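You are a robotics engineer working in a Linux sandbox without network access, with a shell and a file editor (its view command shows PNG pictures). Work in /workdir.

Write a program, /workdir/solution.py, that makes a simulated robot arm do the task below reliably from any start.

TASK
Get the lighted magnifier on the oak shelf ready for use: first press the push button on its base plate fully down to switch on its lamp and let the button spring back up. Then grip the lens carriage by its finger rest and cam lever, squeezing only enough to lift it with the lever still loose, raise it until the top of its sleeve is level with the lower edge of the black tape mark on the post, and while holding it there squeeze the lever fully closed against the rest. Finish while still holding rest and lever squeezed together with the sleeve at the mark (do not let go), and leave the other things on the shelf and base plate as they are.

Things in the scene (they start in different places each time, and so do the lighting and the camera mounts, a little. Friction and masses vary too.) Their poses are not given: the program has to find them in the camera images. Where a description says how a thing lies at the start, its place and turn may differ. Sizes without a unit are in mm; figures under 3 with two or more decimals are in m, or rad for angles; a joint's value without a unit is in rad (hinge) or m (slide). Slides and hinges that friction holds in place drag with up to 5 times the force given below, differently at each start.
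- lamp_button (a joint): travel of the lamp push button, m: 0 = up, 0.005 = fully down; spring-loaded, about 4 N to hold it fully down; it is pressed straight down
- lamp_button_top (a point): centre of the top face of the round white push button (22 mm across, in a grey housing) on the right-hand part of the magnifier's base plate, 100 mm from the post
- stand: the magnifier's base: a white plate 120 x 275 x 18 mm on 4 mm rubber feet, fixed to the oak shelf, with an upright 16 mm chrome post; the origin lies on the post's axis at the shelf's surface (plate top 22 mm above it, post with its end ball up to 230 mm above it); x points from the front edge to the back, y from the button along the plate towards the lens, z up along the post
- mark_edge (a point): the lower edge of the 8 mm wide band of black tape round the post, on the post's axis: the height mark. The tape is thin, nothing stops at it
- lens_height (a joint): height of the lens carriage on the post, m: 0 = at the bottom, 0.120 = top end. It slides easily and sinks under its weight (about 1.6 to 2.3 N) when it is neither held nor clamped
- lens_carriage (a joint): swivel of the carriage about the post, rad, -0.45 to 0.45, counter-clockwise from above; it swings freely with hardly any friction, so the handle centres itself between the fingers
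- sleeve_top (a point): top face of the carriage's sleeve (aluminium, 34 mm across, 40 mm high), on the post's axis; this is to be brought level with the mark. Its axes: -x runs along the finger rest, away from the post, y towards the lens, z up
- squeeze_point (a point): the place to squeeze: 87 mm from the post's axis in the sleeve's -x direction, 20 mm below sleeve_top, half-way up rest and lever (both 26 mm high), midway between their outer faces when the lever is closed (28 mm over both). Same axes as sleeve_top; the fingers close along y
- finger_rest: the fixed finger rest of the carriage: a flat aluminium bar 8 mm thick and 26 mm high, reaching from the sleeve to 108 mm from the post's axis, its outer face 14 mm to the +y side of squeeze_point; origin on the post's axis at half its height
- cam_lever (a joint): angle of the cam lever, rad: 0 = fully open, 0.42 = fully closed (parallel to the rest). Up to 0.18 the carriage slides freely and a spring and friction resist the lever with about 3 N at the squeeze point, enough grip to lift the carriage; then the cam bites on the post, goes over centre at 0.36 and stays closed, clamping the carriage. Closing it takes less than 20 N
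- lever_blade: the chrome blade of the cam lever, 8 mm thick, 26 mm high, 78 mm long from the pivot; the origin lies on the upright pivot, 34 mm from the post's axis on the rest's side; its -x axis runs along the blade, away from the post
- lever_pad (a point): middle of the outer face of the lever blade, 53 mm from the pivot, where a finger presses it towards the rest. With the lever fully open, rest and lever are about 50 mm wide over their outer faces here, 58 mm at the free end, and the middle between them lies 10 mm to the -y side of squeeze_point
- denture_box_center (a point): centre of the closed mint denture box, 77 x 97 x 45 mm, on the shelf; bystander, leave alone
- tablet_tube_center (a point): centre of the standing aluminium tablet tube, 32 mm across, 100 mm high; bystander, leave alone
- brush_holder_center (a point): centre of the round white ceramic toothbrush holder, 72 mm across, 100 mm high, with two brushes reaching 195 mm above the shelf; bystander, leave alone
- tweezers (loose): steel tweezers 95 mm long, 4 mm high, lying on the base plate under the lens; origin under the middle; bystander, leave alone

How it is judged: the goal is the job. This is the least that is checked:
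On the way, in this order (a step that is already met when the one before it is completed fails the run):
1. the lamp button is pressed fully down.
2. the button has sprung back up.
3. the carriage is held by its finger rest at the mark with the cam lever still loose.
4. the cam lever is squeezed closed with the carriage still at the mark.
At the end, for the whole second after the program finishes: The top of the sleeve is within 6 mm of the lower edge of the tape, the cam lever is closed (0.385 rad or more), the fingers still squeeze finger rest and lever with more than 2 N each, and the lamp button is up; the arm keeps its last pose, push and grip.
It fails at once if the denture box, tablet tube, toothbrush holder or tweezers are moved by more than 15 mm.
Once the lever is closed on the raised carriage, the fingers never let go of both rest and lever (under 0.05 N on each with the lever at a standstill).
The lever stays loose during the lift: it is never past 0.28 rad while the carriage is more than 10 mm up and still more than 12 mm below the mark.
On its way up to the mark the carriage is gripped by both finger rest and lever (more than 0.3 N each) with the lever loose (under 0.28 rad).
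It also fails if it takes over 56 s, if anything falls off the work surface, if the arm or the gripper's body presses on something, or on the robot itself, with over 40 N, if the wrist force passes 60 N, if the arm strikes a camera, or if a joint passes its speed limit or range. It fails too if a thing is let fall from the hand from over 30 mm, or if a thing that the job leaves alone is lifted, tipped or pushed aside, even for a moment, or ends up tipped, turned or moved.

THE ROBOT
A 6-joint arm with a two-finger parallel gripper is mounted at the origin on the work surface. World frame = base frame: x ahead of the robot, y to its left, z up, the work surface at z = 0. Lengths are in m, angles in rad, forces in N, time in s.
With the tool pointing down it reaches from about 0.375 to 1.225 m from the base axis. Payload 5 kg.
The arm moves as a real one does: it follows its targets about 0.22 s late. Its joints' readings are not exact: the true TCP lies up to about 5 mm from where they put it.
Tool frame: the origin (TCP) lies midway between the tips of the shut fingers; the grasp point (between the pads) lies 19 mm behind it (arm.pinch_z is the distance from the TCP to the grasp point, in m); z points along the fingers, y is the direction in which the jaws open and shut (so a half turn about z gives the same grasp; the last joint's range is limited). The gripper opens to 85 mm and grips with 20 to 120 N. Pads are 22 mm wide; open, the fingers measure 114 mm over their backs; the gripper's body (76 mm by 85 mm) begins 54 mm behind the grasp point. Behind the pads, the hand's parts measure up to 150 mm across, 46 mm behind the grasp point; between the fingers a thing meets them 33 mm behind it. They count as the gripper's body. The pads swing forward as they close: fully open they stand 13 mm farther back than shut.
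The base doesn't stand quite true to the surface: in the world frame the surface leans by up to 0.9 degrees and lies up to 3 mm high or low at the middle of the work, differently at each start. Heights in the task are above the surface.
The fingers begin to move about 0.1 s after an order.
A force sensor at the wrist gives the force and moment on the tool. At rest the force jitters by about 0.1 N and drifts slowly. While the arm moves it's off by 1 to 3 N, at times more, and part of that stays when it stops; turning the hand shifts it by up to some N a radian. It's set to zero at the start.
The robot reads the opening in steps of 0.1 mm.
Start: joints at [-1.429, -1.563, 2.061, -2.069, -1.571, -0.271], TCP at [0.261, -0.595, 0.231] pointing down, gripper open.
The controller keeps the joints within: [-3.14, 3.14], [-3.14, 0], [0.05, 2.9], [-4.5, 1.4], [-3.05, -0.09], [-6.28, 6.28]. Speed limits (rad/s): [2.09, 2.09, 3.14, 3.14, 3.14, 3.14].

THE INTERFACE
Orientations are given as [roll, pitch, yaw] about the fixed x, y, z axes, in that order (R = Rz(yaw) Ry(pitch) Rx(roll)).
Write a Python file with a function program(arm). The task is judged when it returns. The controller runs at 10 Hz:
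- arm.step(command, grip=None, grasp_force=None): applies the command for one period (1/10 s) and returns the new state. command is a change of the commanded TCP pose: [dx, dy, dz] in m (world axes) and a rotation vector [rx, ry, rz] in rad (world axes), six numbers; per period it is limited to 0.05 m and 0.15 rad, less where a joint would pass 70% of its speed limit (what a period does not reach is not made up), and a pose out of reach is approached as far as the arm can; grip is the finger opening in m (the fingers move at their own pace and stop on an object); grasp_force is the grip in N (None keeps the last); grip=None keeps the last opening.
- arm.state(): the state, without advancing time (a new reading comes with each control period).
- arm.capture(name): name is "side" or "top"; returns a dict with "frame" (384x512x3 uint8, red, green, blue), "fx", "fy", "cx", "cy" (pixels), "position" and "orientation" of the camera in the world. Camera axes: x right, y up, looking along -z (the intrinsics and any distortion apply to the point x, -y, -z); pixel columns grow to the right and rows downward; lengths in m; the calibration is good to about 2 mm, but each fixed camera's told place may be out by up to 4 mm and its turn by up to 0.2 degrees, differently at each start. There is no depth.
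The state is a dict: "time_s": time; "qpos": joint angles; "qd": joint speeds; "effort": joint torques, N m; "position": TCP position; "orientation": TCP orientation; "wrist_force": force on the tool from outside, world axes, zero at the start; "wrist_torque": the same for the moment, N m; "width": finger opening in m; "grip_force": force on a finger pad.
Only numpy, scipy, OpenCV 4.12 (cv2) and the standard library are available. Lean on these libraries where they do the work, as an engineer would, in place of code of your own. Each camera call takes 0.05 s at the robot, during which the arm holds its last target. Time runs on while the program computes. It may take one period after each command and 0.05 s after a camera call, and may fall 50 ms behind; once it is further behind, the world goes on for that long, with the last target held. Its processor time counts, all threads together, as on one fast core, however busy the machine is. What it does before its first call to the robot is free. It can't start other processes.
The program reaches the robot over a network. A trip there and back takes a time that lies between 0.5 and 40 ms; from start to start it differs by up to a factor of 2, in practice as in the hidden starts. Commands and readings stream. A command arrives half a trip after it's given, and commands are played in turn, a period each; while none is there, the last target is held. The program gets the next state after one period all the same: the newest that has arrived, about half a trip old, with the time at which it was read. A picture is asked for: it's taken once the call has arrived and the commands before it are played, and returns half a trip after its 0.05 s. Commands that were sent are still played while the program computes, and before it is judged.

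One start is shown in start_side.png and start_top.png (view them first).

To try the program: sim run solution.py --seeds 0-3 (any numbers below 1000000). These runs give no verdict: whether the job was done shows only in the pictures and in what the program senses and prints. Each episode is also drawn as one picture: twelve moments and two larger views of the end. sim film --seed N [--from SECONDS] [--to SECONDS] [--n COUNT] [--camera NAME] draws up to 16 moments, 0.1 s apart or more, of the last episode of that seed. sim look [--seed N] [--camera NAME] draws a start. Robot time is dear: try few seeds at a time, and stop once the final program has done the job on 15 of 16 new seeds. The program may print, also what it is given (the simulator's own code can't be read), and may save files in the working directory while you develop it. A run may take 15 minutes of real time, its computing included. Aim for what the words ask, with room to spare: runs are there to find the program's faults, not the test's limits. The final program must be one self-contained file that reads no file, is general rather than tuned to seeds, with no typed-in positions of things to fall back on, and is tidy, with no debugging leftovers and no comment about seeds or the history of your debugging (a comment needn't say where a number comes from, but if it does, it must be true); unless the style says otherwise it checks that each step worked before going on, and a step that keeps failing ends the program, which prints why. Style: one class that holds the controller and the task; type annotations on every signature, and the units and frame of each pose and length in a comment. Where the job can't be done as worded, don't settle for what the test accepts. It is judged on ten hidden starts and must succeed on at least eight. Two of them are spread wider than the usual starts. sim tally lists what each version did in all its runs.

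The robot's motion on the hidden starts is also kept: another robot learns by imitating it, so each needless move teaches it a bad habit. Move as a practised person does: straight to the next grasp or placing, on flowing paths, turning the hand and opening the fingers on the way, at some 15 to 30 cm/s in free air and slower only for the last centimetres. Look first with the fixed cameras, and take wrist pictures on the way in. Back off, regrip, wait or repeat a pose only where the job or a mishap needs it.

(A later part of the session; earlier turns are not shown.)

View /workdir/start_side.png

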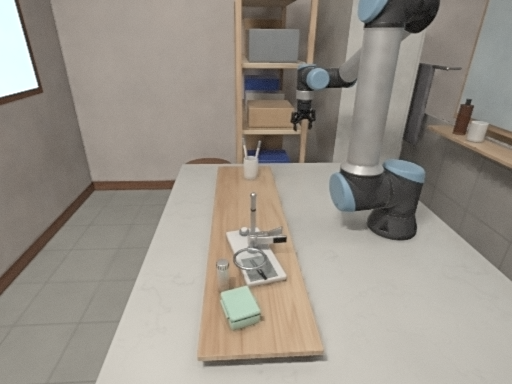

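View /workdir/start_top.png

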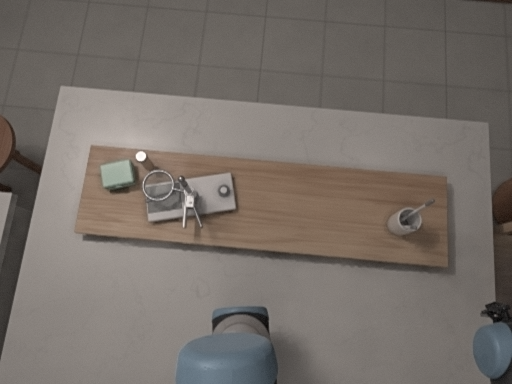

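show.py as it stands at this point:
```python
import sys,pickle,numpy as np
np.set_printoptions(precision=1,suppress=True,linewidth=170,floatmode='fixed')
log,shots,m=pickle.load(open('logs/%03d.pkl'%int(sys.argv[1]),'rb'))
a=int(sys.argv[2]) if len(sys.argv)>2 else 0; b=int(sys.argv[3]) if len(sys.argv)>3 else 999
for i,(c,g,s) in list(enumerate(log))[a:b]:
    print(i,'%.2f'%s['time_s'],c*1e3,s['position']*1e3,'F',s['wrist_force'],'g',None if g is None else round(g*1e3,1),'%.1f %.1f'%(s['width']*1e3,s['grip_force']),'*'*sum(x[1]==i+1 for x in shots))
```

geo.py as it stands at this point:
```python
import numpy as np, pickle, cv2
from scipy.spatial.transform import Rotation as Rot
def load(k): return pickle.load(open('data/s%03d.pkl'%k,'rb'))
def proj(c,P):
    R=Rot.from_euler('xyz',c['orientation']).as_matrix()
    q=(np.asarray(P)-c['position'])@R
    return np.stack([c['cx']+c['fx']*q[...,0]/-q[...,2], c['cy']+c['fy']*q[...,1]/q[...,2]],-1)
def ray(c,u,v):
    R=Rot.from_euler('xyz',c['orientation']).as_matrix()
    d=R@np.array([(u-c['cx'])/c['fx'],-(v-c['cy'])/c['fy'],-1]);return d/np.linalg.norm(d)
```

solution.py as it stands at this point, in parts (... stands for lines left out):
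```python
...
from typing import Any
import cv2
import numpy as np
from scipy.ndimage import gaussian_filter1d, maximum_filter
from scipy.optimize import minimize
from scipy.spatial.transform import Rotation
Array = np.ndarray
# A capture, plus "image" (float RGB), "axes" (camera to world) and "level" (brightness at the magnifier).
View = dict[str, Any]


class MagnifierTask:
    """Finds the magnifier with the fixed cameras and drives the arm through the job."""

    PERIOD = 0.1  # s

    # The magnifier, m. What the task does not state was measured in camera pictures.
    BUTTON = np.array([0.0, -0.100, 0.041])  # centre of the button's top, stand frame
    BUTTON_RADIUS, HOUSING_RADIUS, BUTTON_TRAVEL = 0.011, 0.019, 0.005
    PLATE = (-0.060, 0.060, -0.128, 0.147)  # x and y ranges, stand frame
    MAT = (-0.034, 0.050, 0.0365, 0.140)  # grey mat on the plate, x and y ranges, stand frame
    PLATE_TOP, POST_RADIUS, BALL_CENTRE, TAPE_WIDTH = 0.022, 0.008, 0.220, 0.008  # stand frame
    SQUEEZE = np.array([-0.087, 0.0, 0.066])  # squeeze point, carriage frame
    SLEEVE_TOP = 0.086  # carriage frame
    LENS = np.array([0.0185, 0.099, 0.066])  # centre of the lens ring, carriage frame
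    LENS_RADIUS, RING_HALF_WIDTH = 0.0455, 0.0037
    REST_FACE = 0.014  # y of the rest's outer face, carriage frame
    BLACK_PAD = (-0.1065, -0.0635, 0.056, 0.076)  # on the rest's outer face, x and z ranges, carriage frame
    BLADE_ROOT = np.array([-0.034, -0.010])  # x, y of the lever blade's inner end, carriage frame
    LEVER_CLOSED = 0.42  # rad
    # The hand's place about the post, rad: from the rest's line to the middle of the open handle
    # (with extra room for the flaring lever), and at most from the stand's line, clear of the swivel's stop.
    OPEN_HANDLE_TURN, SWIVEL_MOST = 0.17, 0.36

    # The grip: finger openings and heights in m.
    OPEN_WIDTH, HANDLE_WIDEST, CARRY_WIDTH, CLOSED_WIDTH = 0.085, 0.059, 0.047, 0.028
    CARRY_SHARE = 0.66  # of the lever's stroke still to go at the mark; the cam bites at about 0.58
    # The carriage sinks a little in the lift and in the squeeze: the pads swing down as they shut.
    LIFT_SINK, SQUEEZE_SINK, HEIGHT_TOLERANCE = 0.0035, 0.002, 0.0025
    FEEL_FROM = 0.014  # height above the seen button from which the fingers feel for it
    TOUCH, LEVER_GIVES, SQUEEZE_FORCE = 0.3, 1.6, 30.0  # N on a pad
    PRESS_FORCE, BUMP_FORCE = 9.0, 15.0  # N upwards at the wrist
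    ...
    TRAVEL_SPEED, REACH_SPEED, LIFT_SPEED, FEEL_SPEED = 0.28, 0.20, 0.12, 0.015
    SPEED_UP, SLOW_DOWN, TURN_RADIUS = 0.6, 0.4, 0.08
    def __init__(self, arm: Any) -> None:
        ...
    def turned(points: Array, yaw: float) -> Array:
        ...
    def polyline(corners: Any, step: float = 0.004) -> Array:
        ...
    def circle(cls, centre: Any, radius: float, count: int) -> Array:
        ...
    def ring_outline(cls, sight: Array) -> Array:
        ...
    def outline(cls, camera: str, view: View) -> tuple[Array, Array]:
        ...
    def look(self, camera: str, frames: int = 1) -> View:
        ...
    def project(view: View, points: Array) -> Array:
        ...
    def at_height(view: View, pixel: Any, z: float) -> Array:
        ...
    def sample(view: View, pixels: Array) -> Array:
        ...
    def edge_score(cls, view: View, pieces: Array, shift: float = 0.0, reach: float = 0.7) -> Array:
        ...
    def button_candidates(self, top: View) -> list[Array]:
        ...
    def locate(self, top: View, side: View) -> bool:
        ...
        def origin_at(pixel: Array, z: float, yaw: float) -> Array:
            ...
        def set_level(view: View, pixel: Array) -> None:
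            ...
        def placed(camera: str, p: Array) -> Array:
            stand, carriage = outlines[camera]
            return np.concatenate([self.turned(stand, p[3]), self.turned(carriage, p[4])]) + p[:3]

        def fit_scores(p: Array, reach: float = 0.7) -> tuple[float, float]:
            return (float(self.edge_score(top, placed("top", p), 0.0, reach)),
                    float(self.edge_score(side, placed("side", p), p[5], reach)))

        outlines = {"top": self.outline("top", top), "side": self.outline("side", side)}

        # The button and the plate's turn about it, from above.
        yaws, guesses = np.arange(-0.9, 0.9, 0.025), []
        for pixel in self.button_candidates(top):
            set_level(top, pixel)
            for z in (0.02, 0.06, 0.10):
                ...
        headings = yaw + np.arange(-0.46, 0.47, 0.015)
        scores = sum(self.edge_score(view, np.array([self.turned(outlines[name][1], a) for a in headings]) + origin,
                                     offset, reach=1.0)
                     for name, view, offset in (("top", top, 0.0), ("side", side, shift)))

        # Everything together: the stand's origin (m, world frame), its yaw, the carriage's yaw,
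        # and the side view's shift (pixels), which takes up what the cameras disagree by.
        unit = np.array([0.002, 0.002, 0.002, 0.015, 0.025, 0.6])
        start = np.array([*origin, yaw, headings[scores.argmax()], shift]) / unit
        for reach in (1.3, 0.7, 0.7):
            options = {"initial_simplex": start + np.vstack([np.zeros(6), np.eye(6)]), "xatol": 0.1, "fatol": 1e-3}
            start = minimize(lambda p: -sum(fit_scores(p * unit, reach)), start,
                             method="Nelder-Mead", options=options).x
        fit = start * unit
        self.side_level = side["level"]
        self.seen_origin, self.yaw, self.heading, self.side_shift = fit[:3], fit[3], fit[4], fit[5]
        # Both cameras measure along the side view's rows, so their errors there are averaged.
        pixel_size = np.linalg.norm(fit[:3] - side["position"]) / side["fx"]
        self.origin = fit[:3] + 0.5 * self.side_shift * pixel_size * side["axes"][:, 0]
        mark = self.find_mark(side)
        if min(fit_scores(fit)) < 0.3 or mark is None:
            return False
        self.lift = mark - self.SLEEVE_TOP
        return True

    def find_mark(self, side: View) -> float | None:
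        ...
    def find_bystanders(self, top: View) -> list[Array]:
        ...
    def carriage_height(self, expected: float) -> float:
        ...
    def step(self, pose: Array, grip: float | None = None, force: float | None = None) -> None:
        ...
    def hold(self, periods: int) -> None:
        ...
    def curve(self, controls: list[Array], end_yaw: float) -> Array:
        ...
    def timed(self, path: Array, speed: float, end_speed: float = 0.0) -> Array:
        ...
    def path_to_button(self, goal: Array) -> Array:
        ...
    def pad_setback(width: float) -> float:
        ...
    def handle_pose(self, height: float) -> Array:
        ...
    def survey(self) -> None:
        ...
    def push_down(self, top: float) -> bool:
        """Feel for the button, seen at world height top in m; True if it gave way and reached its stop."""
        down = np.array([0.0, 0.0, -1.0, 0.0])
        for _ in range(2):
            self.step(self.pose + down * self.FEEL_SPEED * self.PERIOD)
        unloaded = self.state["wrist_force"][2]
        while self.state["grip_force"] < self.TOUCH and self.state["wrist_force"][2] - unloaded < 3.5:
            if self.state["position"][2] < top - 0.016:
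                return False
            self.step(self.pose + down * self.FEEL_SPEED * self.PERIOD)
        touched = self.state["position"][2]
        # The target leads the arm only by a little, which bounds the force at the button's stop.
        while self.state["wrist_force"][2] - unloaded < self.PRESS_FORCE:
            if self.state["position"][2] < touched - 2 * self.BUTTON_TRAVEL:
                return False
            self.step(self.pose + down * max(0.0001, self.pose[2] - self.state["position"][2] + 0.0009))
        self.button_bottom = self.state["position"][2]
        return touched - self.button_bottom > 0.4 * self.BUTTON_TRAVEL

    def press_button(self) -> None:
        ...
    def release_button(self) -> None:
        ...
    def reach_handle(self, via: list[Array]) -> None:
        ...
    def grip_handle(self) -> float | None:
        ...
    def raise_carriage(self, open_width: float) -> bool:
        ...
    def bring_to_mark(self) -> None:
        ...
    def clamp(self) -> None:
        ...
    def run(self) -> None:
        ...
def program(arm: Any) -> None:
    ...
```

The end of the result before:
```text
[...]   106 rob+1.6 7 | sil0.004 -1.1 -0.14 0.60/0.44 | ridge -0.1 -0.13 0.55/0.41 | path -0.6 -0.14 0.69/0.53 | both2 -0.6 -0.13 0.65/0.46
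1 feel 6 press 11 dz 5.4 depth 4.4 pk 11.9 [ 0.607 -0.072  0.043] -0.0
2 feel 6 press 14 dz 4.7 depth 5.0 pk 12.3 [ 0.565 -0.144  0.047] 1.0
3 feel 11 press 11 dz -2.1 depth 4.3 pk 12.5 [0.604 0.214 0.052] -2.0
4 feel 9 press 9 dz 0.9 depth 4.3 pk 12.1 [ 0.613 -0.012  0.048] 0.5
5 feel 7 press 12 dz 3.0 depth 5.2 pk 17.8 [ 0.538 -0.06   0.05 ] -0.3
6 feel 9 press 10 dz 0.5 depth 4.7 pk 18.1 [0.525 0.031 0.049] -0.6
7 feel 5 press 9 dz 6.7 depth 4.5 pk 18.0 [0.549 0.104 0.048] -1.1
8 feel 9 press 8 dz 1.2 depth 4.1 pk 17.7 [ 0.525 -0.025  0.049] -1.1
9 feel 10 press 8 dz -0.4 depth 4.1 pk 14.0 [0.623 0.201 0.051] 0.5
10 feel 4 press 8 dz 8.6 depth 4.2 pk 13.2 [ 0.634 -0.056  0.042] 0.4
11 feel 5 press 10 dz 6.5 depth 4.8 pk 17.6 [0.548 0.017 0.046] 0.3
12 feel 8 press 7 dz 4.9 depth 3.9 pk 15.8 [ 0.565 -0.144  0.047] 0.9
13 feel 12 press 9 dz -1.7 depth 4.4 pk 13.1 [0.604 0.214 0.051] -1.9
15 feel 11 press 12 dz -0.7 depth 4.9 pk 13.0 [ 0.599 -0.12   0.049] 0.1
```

```bash
cd /workdir; python3 - <<'E'
s=open('solution.py').read()
def R(a,b):
    global s
    assert s.count(a)==1,(a,s.count(a)); s=s.replace(a,b)
R('''    PERIOD = 0.1  # s
''','''    PERIOD = 0.1  # s
    # Mean offset from the cameras' positions to the arm's, m, world frame, as measured by the
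    # angle at which the handle centres itself between the fingers.
    HAND_EYE = np.array([0.0, -0.0045, 0.0])
''')
R('''self.origin = fit[:3] + 0.5''','''self.origin = fit[:3] + self.HAND_EYE + 0.5''')
R('''    # The hand's place about the post, rad: from the rest's line to the middle of the open handle
    # (with extra room for the flaring lever), and at most from the stand's line, clear of the swivel's stop.
    OPEN_HANDLE_TURN, SWIVEL_MOST = 0.17, 0.36
''','''    OPEN_HANDLE_TURN = 0.14  # rad about the post, from the carriage's -x axis to the open handle's middle
    SWIVEL_MOST = 0.33  # rad; the hand swings the carriage no further, to keep it off its stop
''')
R('''        # The target leads the arm only by a little, which bounds the force at the button's stop.
''','''        most_of_the_way = touched - 0.84 * self.BUTTON_TRAVEL
        # From there the target leads the arm only by a little, which bounds the force at the stop.
''')
R('''            self.step(self.pose + down * max(0.0001, self.pose[2] - self.state["position"][2] + 0.0009))
''','''            z = min(most_of_the_way, self.pose[2] - 0.0001, self.state["position"][2] - 0.0009)
            self.step(np.r_[self.pose[:2], z, self.pose[3]])
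''')
R('''        down = np.array([0.0, 0.0, -1.0, 0.0])
''','''        down = np.array([0.0, 0.0, -self.FEEL_SPEED * self.PERIOD, 0.0])
''')
s=s.replace("down * self.FEEL_SPEED * self.PERIOD","down")
open('solution.py','w').write(s)
E
cat solution.py wrap.txt > dev.py; sim run dev.py --seeds 103-104 | grep -v drawn;  python3 ring2.py 16 17 | cut -c1-14,46-112,140-; python3 show.py 16 33 56
```

```text
seed 103: ran (12.04 s, 0.13 s of it while the program computed)
  peaks (forces smoothed over 0.04 s; joint_speed as a share of its limit): {'wrist_N': 18.27, 'joint_speed': 0.25}
  printed:
    push_down t=5.2 True
    grip_handle t=7.9 55.0
    carriage_height t=9.1 0.0
    raise_carriage t=9.1 True
    carriage_height t=9.6 1.0
    Done: fingers at 27.9 mm and 33 N, sleeve seen +1.0 mm from the mark.
    log 16
seed 104: ran (12.21 s, 0.15 s of it while the program computed)
  peaks (forces smoothed over 0.04 s; joint_speed as a share of its limit): {'wrist_N': 20.31, 'joint_speed': 0.26}
  printed:
    push_down t=4.6 True
    grip_handle t=7.2 57.1
    carriage_height t=8.6 6.0
    carriage_height t=9.3 1.0
    raise_carriage t=9.3 True
    carriage_height t=9.8 -1.0
    Done: fingers at 26.6 mm and 32 N, sleeve seen -1.0 mm from the mark.
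    log 17
2 run
16 lift 68.9 0
    0 rob+0.0 0 | sil0.004 +2.5 -0.14 0.58/0.49 | ridge +3.0 -0.14 0.53/0.43 | path +1.0 -0.14 1.13/1.00 | both2 +1.0 -0.15 1.08/0.90
   88 rob+3.6 6 | sil0.004 -1.6 -0.17 0.58/0.45 | ridge -1.6 -0.17 0.55/0.38 | path -1.6 -0.17 0.66/0.55 | both2 -1.6 -0.17 0.63/0.48
   93 rob+1.5 9 | sil0.004 -0.5 -0.08 0.61/0.46 | ridge -0.5 -0.07 0.57/0.42 | path -0.5 -0.08 0.74/0.55 | both2 -0.5 -0.08 0.70/0.51
  103 rob+1.5 9 | sil0.004 -0.5 -0.08 0.61/0.46 | ridge -0.5 -0.08 0.57/0.42 | path -0.5 -0.08 0.75/0.56 | both2 -0.5 -0.08 0.70/0.52
17 lift 90.5 0
    0 rob+0.0 9 | sil0.004 +3.0 -0.23 0.47/0.46 | ridge +8.0 -0.25 0.42/0.40 | path +3.5 -0.22 1.53/1.42 | both2 +3.5 -0.22 1.45/1.31
   83 rob+4.1 0 | sil0.004 -0.1 -0.11 0.56/0.49 | ridge -0.1 -0.10 0.53/0.44 | path +3.4 -0.13 1.10/0.95 | both2 +2.9 -0.12 1.06/0.87
   89 rob-1.0 9 | sil0.004 -0.0 -0.10 0.55/0.51 | ridge +1.5 -0.12 0.53/0.43 | path +3.5 -0.13 0.76/0.61 | both2 +2.5 -0.12 0.74/0.56
   94 rob-4.4 3 | sil0.004 +1.9 -0.01 0.60/0.51 | ridge +1.9 -0.01 0.60/0.47 | path +4.4 -0.01 0.92/0.76 | both2 +3.4 +0.00 0.90/0.76
  104 rob-4.4 3 | sil0.004 +1.9 -0.01 0.60/0.51 | ridge +1.9 -0.01 0.60/0.47 | paoth +4.4 -0.01 0.92/0.75 | both2 +3.4 +0.00 0.90/0.76
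33 3.69 [ 620.1 -222.5   95.3] [ 620.1 -222.5   98.5] F [-0.7  1.2 -0.0] g None 0.0 0.0 
34 3.79 [ 620.1 -222.5   93.8] [ 620.1 -222.5   97.0] F [-0.5  0.8 -0.1] g None 0.0 0.0 
35 3.89 [ 620.1 -222.5   92.3] [ 620.1 -222.5   95.5] F [-0.5  1.1 -0.1] g None 0.0 0.0 
36 3.99 [ 620.1 -222.5   90.8] [ 620.1 -222.5   94.0] F [-0.7  1.0 -0.1] g None 0.0 0.0 
37 4.09 [ 620.1 -222.5   89.3] [ 620.1 -222.5   92.5] F [-1.1  1.3 -0.3] g None 0.0 0.0 
38 4.19 [ 620.1 -222.5   87.8] [ 620.1 -222.5   91.0] F [-0.8  1.0 -0.0] g None 0.0 0.0 
39 4.29 [ 620.1 -222.5   86.3] [ 620.1 -222.5   89.5] F [-1.3  1.5  1.4] g None -0.0 0.6 
40 4.39 [ 620.1 -222.5   85.3] [ 620.1 -222.5   88.0] F [-1.5  1.8  2.2] g None -0.0 1.0 
41 4.49 [ 620.1 -222.5   85.2] [ 620.1 -222.5   86.8] F [-1.1  1.9  2.6] g None -0.0 1.4 
42 4.59 [ 620.1 -222.5   85.1] [ 620.1 -222.5   85.9] F [-1.8  2.2  3.0] g None -0.0 1.6 
43 4.69 [ 620.1 -222.5   85.0] [ 620.1 -222.5   85.5] F [-1.9  2.1  3.1] g None -0.0 1.7 
44 4.79 [ 620.1 -222.5   84.6] [ 620.1 -222.5   85.3] F [-2.1  2.4  3.2] g None -0.0 1.8 
45 4.89 [ 620.1 -222.5   84.4] [ 620.1 -222.5   85.1] F [-2.3  2.2  3.4] g None -0.0 1.8 
46 4.99 [ 620.1 -222.5   84.2] [ 620.1 -222.5   84.8] F [-2.4  2.4  4.5] g None -0.0 2.4 
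47 5.09 [ 620.1 -222.5   83.9] [ 620.2 -222.5   84.7] F [-5.0  3.7  9.3] g None -0.0 4.7 
48 5.19 [ 620.1 -222.5   83.8] [ 620.2 -222.5   84.6] F [-6.8  4.7 13.5] g None -0.0 6.8 
49 5.29 [ 620.1 -222.5   85.3] [ 620.2 -222.6   84.5] F [-8.3  5.7 15.8] g None -0.0 8.1 
50 5.39 [ 620.1 -222.5   86.8] [ 620.2 -222.5   84.8] F [-4.0  3.3  6.0] g None -0.0 3.1 
51 5.49 [ 620.1 -222.5   88.3] [ 620.1 -222.5   85.6] F [-2.0  2.4  3.2] g None -0.0 1.7 
52 5.59 [ 620.1 -222.5   89.8] [ 620.1 -222.5   86.8] F [-1.7  2.0  2.2] g None -0.0 1.3 
53 5.69 [ 620.0 -222.5   92.8] [ 620.1 -222.5   88.2] F [-1.9  1.9  1.6] g None -0.0 0.9 
54 5.79 [ 618.7 -222.5  101.4] [ 620.0 -222.5   90.2] F [-0.5  1.5 -0.4] g None -0.0 0.0 
55 5.89 [ 613.3 -222.5  115.0] [ 619.4 -222.5   94.6] F [-0.7  2.0 -0.8] g None 0.0 0.0
```

```bash
cd /workdir; cat > ov.py <<'E'
import sys; from geo import *; from solution import MagnifierTask as M
np.set_printoptions(precision=1,suppress=True)
log,shots,d=pickle.load(open('logs/%03d.pkl'%int(sys.argv[1]),'rb'))
class A:
    def capture(s,n): return s.c
m=M(A()); vars(m).update(d); T=[]; print(m.seen_origin*1e3,m.yaw,m.heading,m.side_shift,m.lift)
for j,dots in((0,1),(1,1),(1,0),(-1,0)):
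    n,i,c=shots[j];m.arm.c=c;v=m.look(n);a,b=m.outline(n,v)
    uv=m.project(v,np.concatenate([m.turned(a,m.yaw),m.turned(b,m.heading)]).mean(1)+m.seen_origin)+([m.side_shift,0] if n=='side' else 0);o=(uv.min(0)/2+uv.max(0)/2).astype(int)-[55,55]
    im=cv2.resize(v['image'][o[1]:o[1]+110,o[0]:o[0]+110]*1.2,None,fx=8,fy=8,interpolation=cv2.INTER_CUBIC).clip(0,255).astype(np.uint8)
    if dots:
        for q in (uv-o+.5)*8-.5: cv2.circle(im,tuple(np.round(q).astype(int)),1,(255,0,0),-1)
    T.append(im)
cv2.imwrite('pics/ov.png',np.vstack([np.hstack(T[:2]),np.hstack(T[2:])])[...,::-1])
E
python3 ov.py 17
```

View /workdir/pics/ov.png

```text
[537.2  21.8  47. ] -0.22647302166128527 -0.12402336485453996 -0.6381809101283025 0.09049484283315243
```

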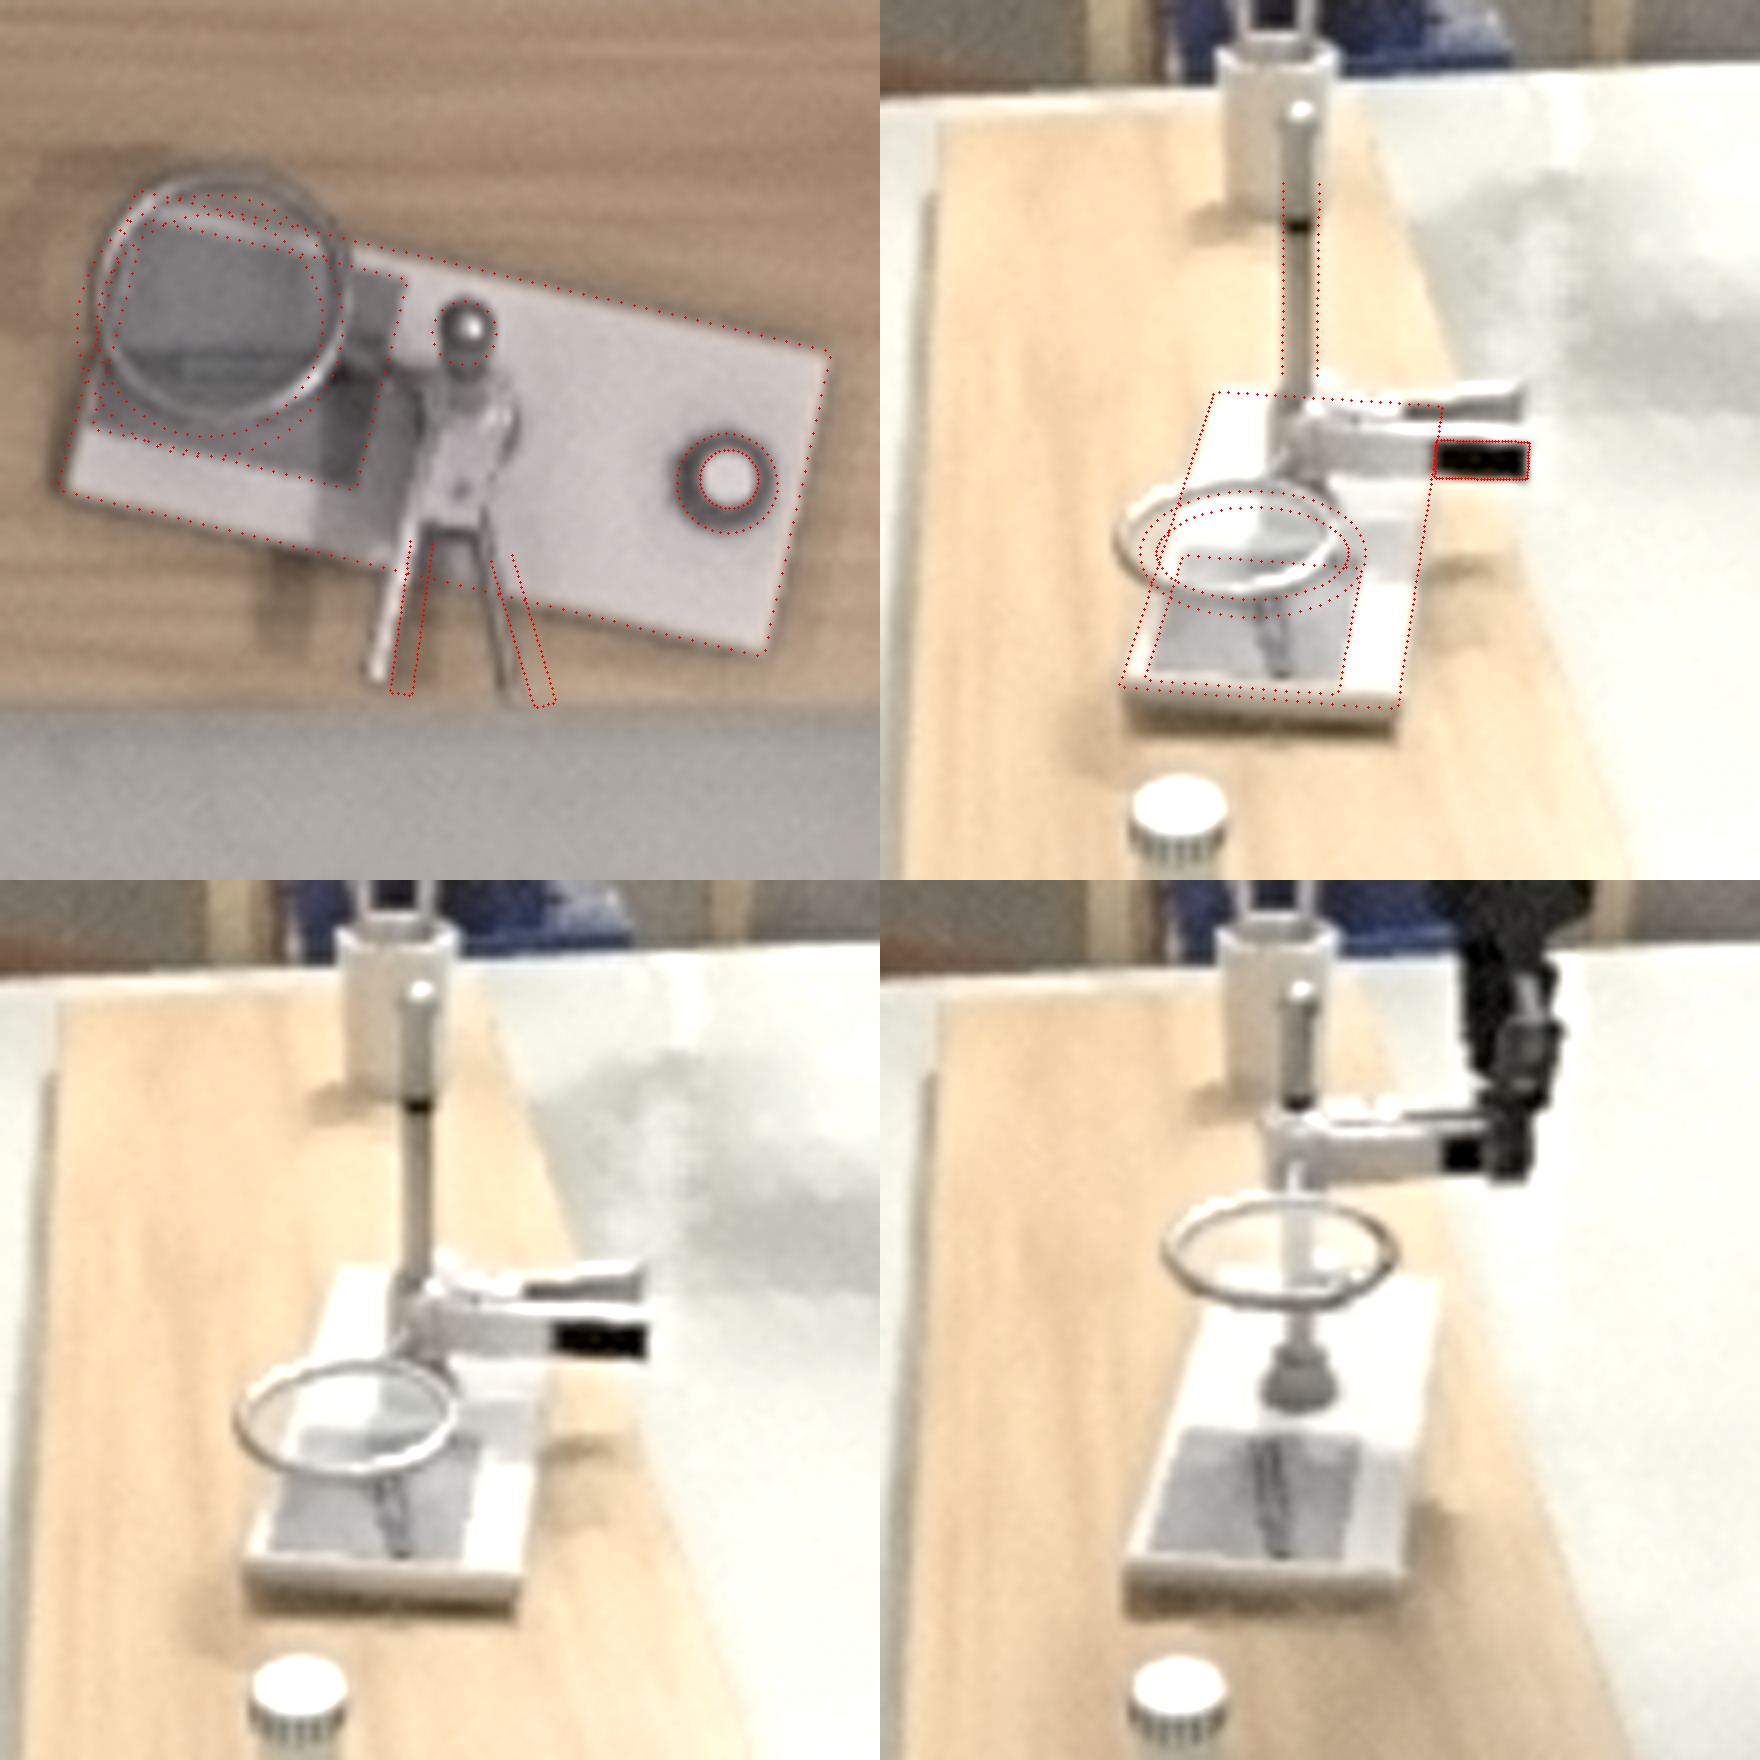

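```bash
cd /workdir; cp solution.py old.py; python3 - <<'E'
s=open('solution.py').read()
def R(a,b):
    global s
    assert s.count(a)==1,(a,s.count(a)); s=s.replace(a,b)
a=s.index("        unit = np.array([0.002"); b=s.index("        self.side_level = side[")
s=s[:a]+'''        fit = refine(np.array([*origin, yaw, headings[scores.argmax()], shift]), 1.3)
        # Thin bars and rims also fit one width off, so the neighbouring fits are tried as well.
        fits = [refine(fit + [0.0, 0.0, dz, 0.0, turn, 0.0]) for dz in (-0.003, 0.003) for turn in (-0.09, 0.0, 0.09)]
        fit = refine(max(fits, key=lambda p: sum(fit_scores(p))))
'''+s[b:]
R('''        outlines = {"top"''','''        def refine(p: Array, reach: float = 0.7) -> Array:
            simplex = p + np.vstack([np.zeros(6), np.diag([0.002, 0.002, 0.002, 0.015, 0.025, 0.6])])
            options = {"initial_simplex": simplex, "xatol": np.inf, "fatol": 1e-3}
            return minimize(lambda q: -sum(fit_scores(q, reach)), p, method="Nelder-Mead", options=options).x

        outlines = {"top"''')
open('solution.py','w').write(s)
E
cat > cmp.py <<'E'
import glob,time; from geo import *; import solution, old
from scipy.optimize import differential_evolution
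np.set_printoptions(precision=1,suppress=True,linewidth=190); cv2.setNumThreads(1)
class A:
    def __init__(s,d,o=0): s.d=d;s.i={'top':o,'side':o}
    def capture(s,n): s.i[n]+=1; return s.d[n][s.i[n]%len(s.d[n])]
D=[load(k) for k in range(16)]
for k in (14,16,17):
    sh=pickle.load(open('logs/%03d.pkl'%k,'rb'))[1]; D.append({'top':[sh[0][2]],'side':[sh[1][2],sh[2][2]]})
def job(k):
    d=D[k];out=''
    for mod in(old,solution):
        m=mod.MagnifierTask(A(d)); top,side=m.look('top'),m.look('side',2); t=time.process_time(); m.locate(top,side); t=time.process_time()-t
        ol={n:m.outline(n,v) for n,v in(('top',top),('side',side))}
        def sc(p): return sum(float(m.edge_score(v,np.concatenate([m.turned(ol[n][0],p[3]),m.turned(ol[n][1],p[4])])+p[:3],p[5]*(n=='side'))) for n,v in(('top',top),('side',side)))
        p=np.r_[m.seen_origin,m.yaw,m.heading,m.side_shift]; U=[1e3,1e3,1e3,100,100,1]; m.grip_yaw=m.heading+.1
        out+=' %s %.3f t%.1f h0 %+.1f'%(p*U,sc(p),t,m.carriage_height(0)*1e3)
    w=np.array([.006,.006,.009,.04,.16,1.5]); r=differential_evolution(lambda q:-sc(q),list(zip(p-w,p+w)),popsize=25,maxiter=60,tol=1e-3,polish=False,seed=0,strategy='rand1bin')
    return '%2d%s  DE %s %.3f'%(k,out,(r.x-p)*U,-r.fun)
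from multiprocessing import Pool
print('\n'.join(Pool(4).map(job,range(len(D)))))
E
OMP_NUM_THREADS=1 OPENBLAS_NUM_THREADS=1 python3 cmp.py
```

```text
 0 [ 564.8 -144.    46.8  -29.2  -34.8    1. ] 1.083 t0.7 h0 +1.0 [ 564.8 -143.9   47.   -29.1  -34.4    1. ] 1.083 t1.3 h0 +1.0  DE [-0.1  0.1 -0.   0.  -0.1  0. ] 1.083
 1 [604.3 213.6  51.4  26.9  33.4  -1.9] 1.168 t0.7 h0 +0.0 [604.2 213.7  51.6  26.9  33.4  -2. ] 1.167 t1.3 h0 +0.0  DE [ 0.2 -0.2 -0.3 -0.1  0.2  0.1] 1.167
 2 [613.3 -12.3  48.    4.6   6.6   0.6] 1.068 t0.7 h0 +0.0 [613.1 -12.3  48.2   4.6   6.5   0.5] 1.067 t1.5 h0 +0.0  DE [ 0.   0.  -0.  -0.3  0.1 -0. ] 1.067
 3 [607.  -71.7  42.9 -24.6  -9.2   0. ] 1.141 t0.7 h0 -0.5 [606.7 -71.5  43.  -24.7  -9.4  -0. ] 1.141 t1.4 h0 -1.0  DE [-0.  -0.2 -0.  -0.1  0.1 -0. ] 1.141
 4 [525.4  30.6  48.7 -13.5   0.4  -0.6] 1.149 t0.7 h0 +0.0 [525.4  30.5  48.6 -13.6   0.1  -0.6] 1.148 t1.5 h0 +0.0  DE [-0.2  0.1  0.2 -0.   0.3 -0. ] 1.148
 5 [549.3 104.   47.6 -25.3 -26.8  -1. ] 1.025 t0.8 h0 +0.5 [549.3 103.9  47.6 -25.2 -26.8  -1. ] 1.025 t1.5 h0 +0.5  DE [ 0.1  0.1 -0.1 -0.   0.1  0.1] 1.024
 6 [538.2 -59.8  50.4  -7.3  -6.7  -0.2] 1.017 t0.7 h0 +1.5 [538.2 -59.9  50.4  -7.3  -6.7  -0.2] 1.016 t1.3 h0 +2.0  DE [-0.4  0.1  0.2 -0.  -0.1 -0.1] 1.017
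 7 [524.6 -24.7  49.4 -16.5 -14.5  -1.1] 1.092 t0.7 h0 +0.0 [526.1 -25.9  48.8 -16.8 -17.3  -0.5] 1.096 t1.3 h0 +0.0  DE [ 0.2  0.3  0.5  0.2  0.6 -0. ] 1.095
 8 [623.3 200.8  50.6  17.1   4.4   0.5] 0.998 t0.7 h0 -1.0 [623.1 200.9  50.7  17.    4.2   0.5] 0.998 t1.6 h0 -1.0  DE [ 0.1 -0.   0.3  0.1  0.   0.1] 0.998
 9 [634.4 -55.9  41.4  16.9  31.7   0.4] 1.102 t0.7 h0 -0.5 [634.3 -56.   41.5  16.9  31.7   0.3] 1.101 t1.3 h0 -1.0  DE [0.  0.1 0.2 0.3 0.  0.1] 1.101
10 [535.5 -84.   47.1 -28.6 -21.4  -2.1] 0.919 t0.8 h0 +2.5 [534.8 -85.3  47.2 -28.5 -27.8  -2.2] 0.950 t1.4 h0 +1.5  DE [ 0.1  0.   0.1  0.4  0.4 -0.5] 0.950
11 [548.4  17.   46.  -21.4 -30.1   0.4] 0.982 t0.6 h0 +1.5 [548.3  17.2  46.2 -21.2 -29.9   0.3] 0.981 t1.3 h0 +1.0  DE [ 0.  -0.2 -0.2 -0.  -0.  -0. ] 0.982
12 [604.9 175.1  46.8 -19.4  -1.6  -0.3] 1.130 t0.8 h0 +0.0 [603.1 174.7  50.9 -19.3  -3.1  -0.6] 1.135 t1.6 h0 -4.5  DE [ 0.2  0.  -0.  -0.  -0.3  0.2] 1.134
13 [617.4 139.3  51.6 -14.5   4.1   1.1] 1.125 t0.6 h0 +0.5 [617.4 139.   51.4 -14.7   3.8   1.2] 1.124 t1.3 h0 -0.5  DE [-0.   0.2  0.   0.2  0.2 -0.1] 1.125
14 [617.   88.8  49.9  21.7   2.   -1.1] 1.144 t0.8 h0 -1.5 [616.9  88.6  49.8  21.6   1.8  -1.1] 1.144 t1.4 h0 -1.0  DE [-0.   0.1  0.4  0.3  0.1 -0. ] 1.144
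15 [557.   -2.9  44.2 -27.2 -16.2   0.7] 1.188 t0.7 h0 +0.0 [557.1  -2.8  44.3 -27.3 -16.1   0.7] 1.188 t1.4 h0 +0.0  DE [-0.1 -0.1  0.   0.2 -0.3 -0. ] 1.186
16 [535.6 -83.7  47.2 -28.6 -21.1  -2.1] 0.917 t0.6 h0 +2.5 [534.9 -84.8  47.4 -28.  -26.9  -2.6] 0.949 t1.1 h0 +1.5  DE [-0.1 -0.1  0.  -0.1  0.2  0. ] 0.948
17 [ 598.7 -120.3   49.3   21.7   17.     0.1] 1.089 t0.4 h0 +1.0 [ 598.7 -120.2   49.3   21.7   17.     0. ] 1.088 t0.8 h0 +0.5  DE [ 0.  -0.2  0.1 -0.1 -0.3  0.1] 1.088
18 [537.2  21.8  47.  -22.6 -12.4  -0.6] 0.979 t0.5 h0 +6.5 [536.6  21.7  50.2 -22.5 -22.2  -0.6] 1.045 t0.9 h0 +3.0  DE [ 0.4 -0.1 -0.1 -0.  -0.2  0. ] 1.045
```

```bash
cd /workdir; awk 'length>120{print FILENAME": "FNR}' solution.py; sim run solution.py --seeds 200-207 | grep -v -e printed -e drawn
```

```text
seed 200: ran (10.2 s, 0.34 s of it while the program computed)
  peaks (forces smoothed over 0.04 s; joint_speed as a share of its limit): {'wrist_N': 17.0, 'joint_speed': 0.28}
    Done: fingers at 27.3 mm and 34 N, sleeve seen +0.5 mm from the mark.
seed 201: ran (10.88 s, 0.33 s of it while the program computed)
  peaks (forces smoothed over 0.04 s; joint_speed as a share of its limit): {'wrist_N': 19.32, 'joint_speed': 0.24}
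    Done: fingers at 26.7 mm and 32 N, sleeve seen +2.0 mm from the mark.
seed 202: ran (10.42 s, 0.16 s of it while the program computed)
  peaks (forces smoothed over 0.04 s; joint_speed as a share of its limit): {'wrist_N': 16.68, 'joint_speed': 0.22}
    Done: fingers at 26.6 mm and 32 N, sleeve seen +0.5 mm from the mark.
seed 203: ran (11.42 s, 0.17 s of it while the program computed)
  peaks (forces smoothed over 0.04 s; joint_speed as a share of its limit): {'wrist_N': 15.83, 'joint_speed': 0.27}
    Done: fingers at 26.7 mm and 32 N, sleeve seen -2.0 mm from the mark.
seed 204: ran (11.44 s, 0.38 s of it while the program computed)
  peaks (forces smoothed over 0.04 s; joint_speed as a share of its limit): {'wrist_N': 16.07, 'joint_speed': 0.27}
    Done: fingers at 26.7 mm and 32 N, sleeve seen +0.5 mm from the mark.
seed 205: ran (10.67 s, 0.31 s of it while the program computed)
  peaks (forces smoothed over 0.04 s; joint_speed as a share of its limit): {'wrist_N': 17.51, 'joint_speed': 0.25}
    Done: fingers at 26.7 mm and 32 N, sleeve seen -0.5 mm from the mark.
seed 206: ran (10.79 s, 0.33 s of it while the program computed)
  peaks (forces smoothed over 0.04 s; joint_speed as a share of its limit): {'wrist_N': 17.8, 'joint_speed': 0.22}
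    Done: fingers at 26.6 mm and 33 N, sleeve seen -3.5 mm from the mark.
seed 207: ran (10.72 s, 0.36 s of it while the program computed)
  peaks (forces smoothed over 0.04 s; joint_speed as a share of its limit): {'wrist_N': 20.09, 'joint_speed': 0.25}
    Done: fingers at 26.6 mm and 32 N, sleeve seen +0.5 mm from the mark.
8 run
```

```bash
cd /workdir; sim run solution.py --seeds 208-215 | grep -v -e printed -e drawn; sim tally; python3 - <<'E'
import cv2,glob,numpy as np
T=[]
for s in range(200,216):
    im=cv2.imread(glob.glob('pics/film_*_%d.png'%s)[0])[675:,600:]
    c=cv2.resize(im[150:330,225:365],None,fx=3,fy=3,interpolation=cv2.INTER_CUBIC); c=np.clip(c*(150/c.mean()),0,255).astype(np.uint8);cv2.putText(c,str(s),(5,25),0,.8,(0,0,255),2);T.append(c)
T+=[T[0]*0]*2
cv2.imwrite('pics/ends.png',np.vstack([np.hstack(T[i:i+6]) for i in(0,6,12)]))
E
```

View /workdir/pics/ends.png

```text
seed 208: ran (10.91 s, 0.35 s of it while the program computed)
  peaks (forces smoothed over 0.04 s; joint_speed as a share of its limit): {'wrist_N': 17.6, 'joint_speed': 0.22}
    Done: fingers at 26.6 mm and 32 N, sleeve seen +0.5 mm from the mark.
seed 209: ran (10.69 s, 0.33 s of it while the program computed)
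  peaks (forces smoothed over 0.04 s; joint_speed as a share of its limit): {'wrist_N': 20.22, 'joint_speed': 0.27}
    Done: fingers at 27.7 mm and 32 N, sleeve seen +1.0 mm from the mark.
seed 210: ran (10.6 s, 0.34 s of it while the program computed)
  peaks (forces smoothed over 0.04 s; joint_speed as a share of its limit): {'wrist_N': 18.27, 'joint_speed': 0.24}
    Done: fingers at 27.9 mm and 32 N, sleeve seen -1.0 mm from the mark.
seed 211: ran (11.23 s, 0.28 s of it while the program computed)
  peaks (forces smoothed over 0.04 s; joint_speed as a share of its limit): {'wrist_N': 15.36, 'joint_speed': 0.25}
    Done: fingers at 26.5 mm and 32 N, sleeve seen +0.5 mm from the mark.
seed 212: ran (10.44 s, 0.18 s of it while the program computed)
  peaks (forces smoothed over 0.04 s; joint_speed as a share of its limit): {'wrist_N': 17.33, 'joint_speed': 0.25}
    Done: fingers at 27.0 mm and 31 N, sleeve seen +0.0 mm from the mark.
seed 213: ran (11.27 s, 0.21 s of it while the program computed)
  peaks (forces smoothed over 0.04 s; joint_speed as a share of its limit): {'wrist_N': 16.96, 'joint_speed': 0.26}
    Done: fingers at 26.5 mm and 32 N, sleeve seen -1.0 mm from the mark.
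seed 214: ran (10.71 s, 0.34 s of it while the program computed)
  peaks (forces smoothed over 0.04 s; joint_speed as a share of its limit): {'wrist_N': 16.84, 'joint_speed': 0.23}
    Done: fingers at 26.7 mm and 31 N, sleeve seen -0.5 mm from the mark.
seed 215: ran (10.43 s, 0.28 s of it while the program computed)
  peaks (forces smoothed over 0.04 s; joint_speed as a share of its limit): {'wrist_N': 16.86, 'joint_speed': 0.23}
    Done: fingers at 26.7 mm and 32 N, sleeve seen +1.0 mm from the mark.
8 run
version 1, grab.py: 16 runs, on seeds 0-15; peak wrist force 0 N, highest fall 0 mm, largest shift of a thing to be left alone 0 mm
version 2, dev.py: 1 runs, on seeds 2; peak wrist force 33 N, highest fall 0 mm, largest shift of a thing to be left alone 0 mm
version 3, dev.py: 3 runs, on seeds 0-2; peak wrist force 19 N, highest fall 0 mm, largest shift of a thing to be left alone 0 mm
version 4, dev.py: 8 runs, on seeds 3-10; peak wrist force 20 N, highest fall 0 mm, largest shift of a thing to be left alone 0 mm
version 5, dev.py: 2 runs, on seeds 0-1; peak wrist force 20 N, highest fall 0 mm, largest shift of a thing to be left alone 0 mm
version 6, dev2.py: 1 runs, on seeds 11; peak wrist force 18 N, highest fall 0 mm, largest shift of a thing to be left alone 0 mm
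version 7, solution.py: 8 runs, on seeds 100-107; peak wrist force 22 N, highest fall 0 mm, largest shift of a thing to be left alone 0 mm
version 8, dev.py: 1 runs, on seeds 103; peak wrist force 22 N, highest fall 0 mm, largest shift of a thing to be left alone 0 mm
version 9, dev.py: 2 runs, on seeds 103-104; peak wrist force 20 N, highest fall 0 mm, largest shift of a thing to be left alone 0 mm
version 10, solution.py as it stands: 16 runs, on seeds 200-215; peak wrist force 20 N, highest fall 0 mm, largest shift of a thing to be left alone 0 mm
```

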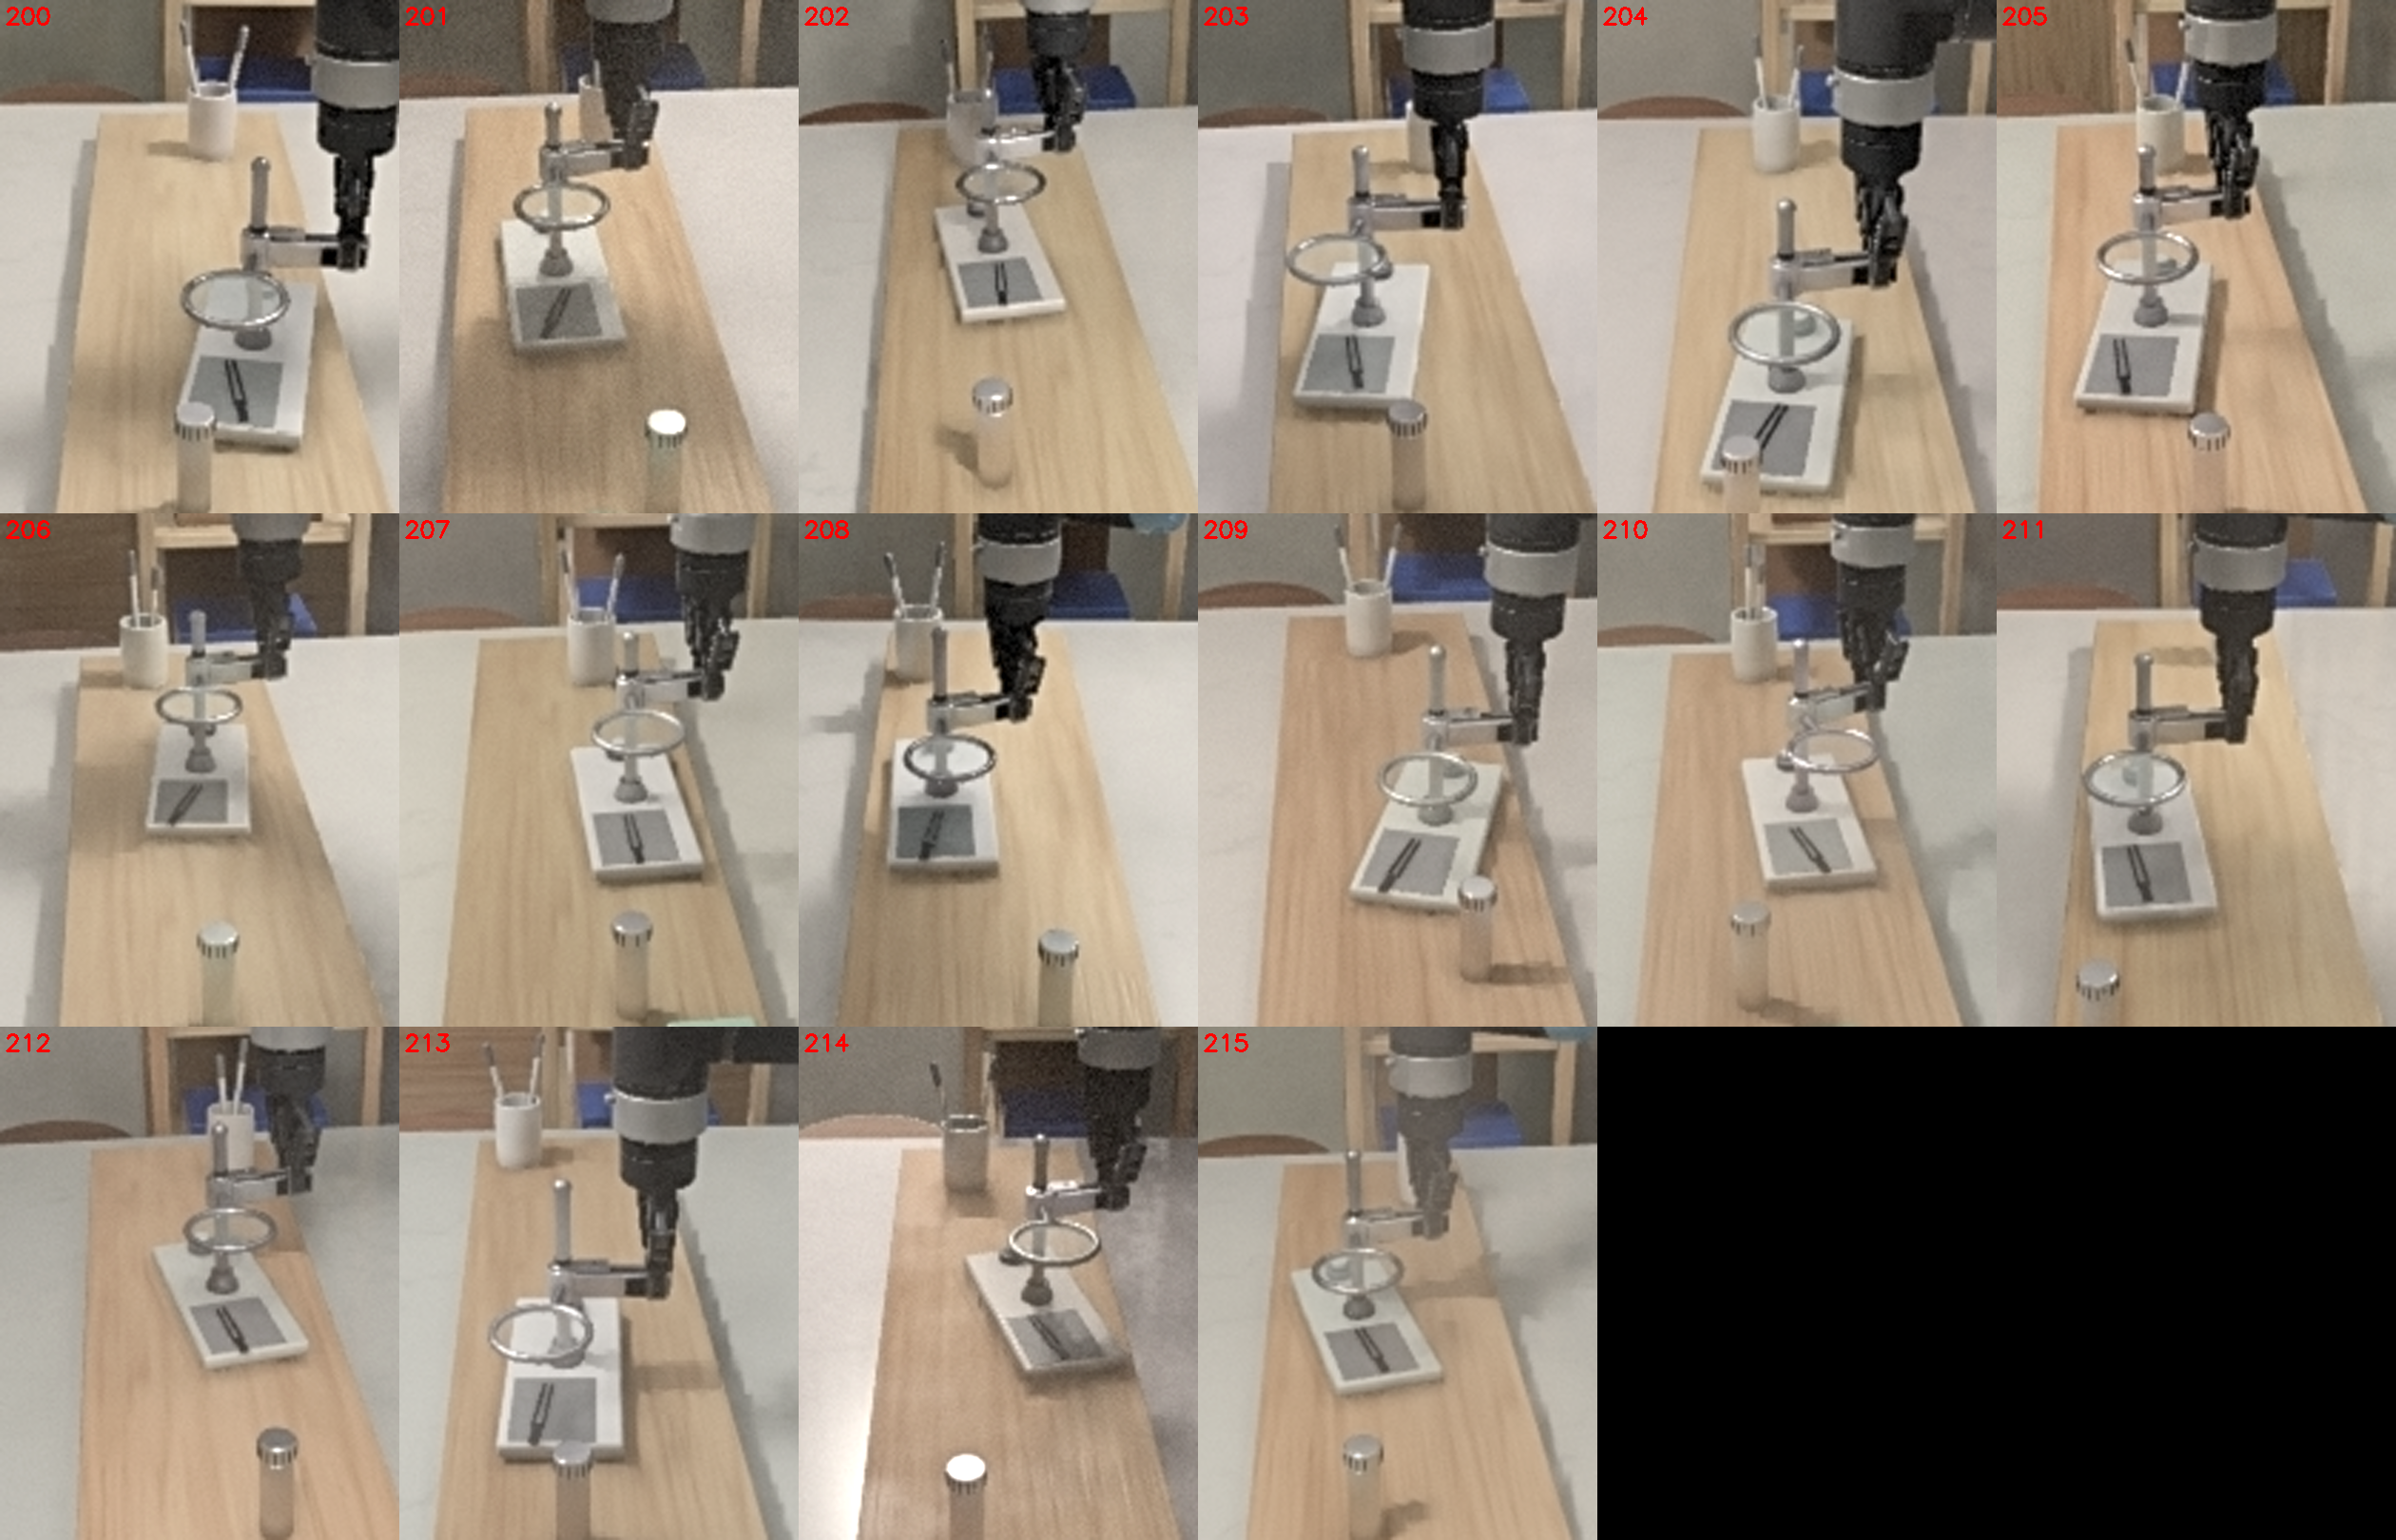

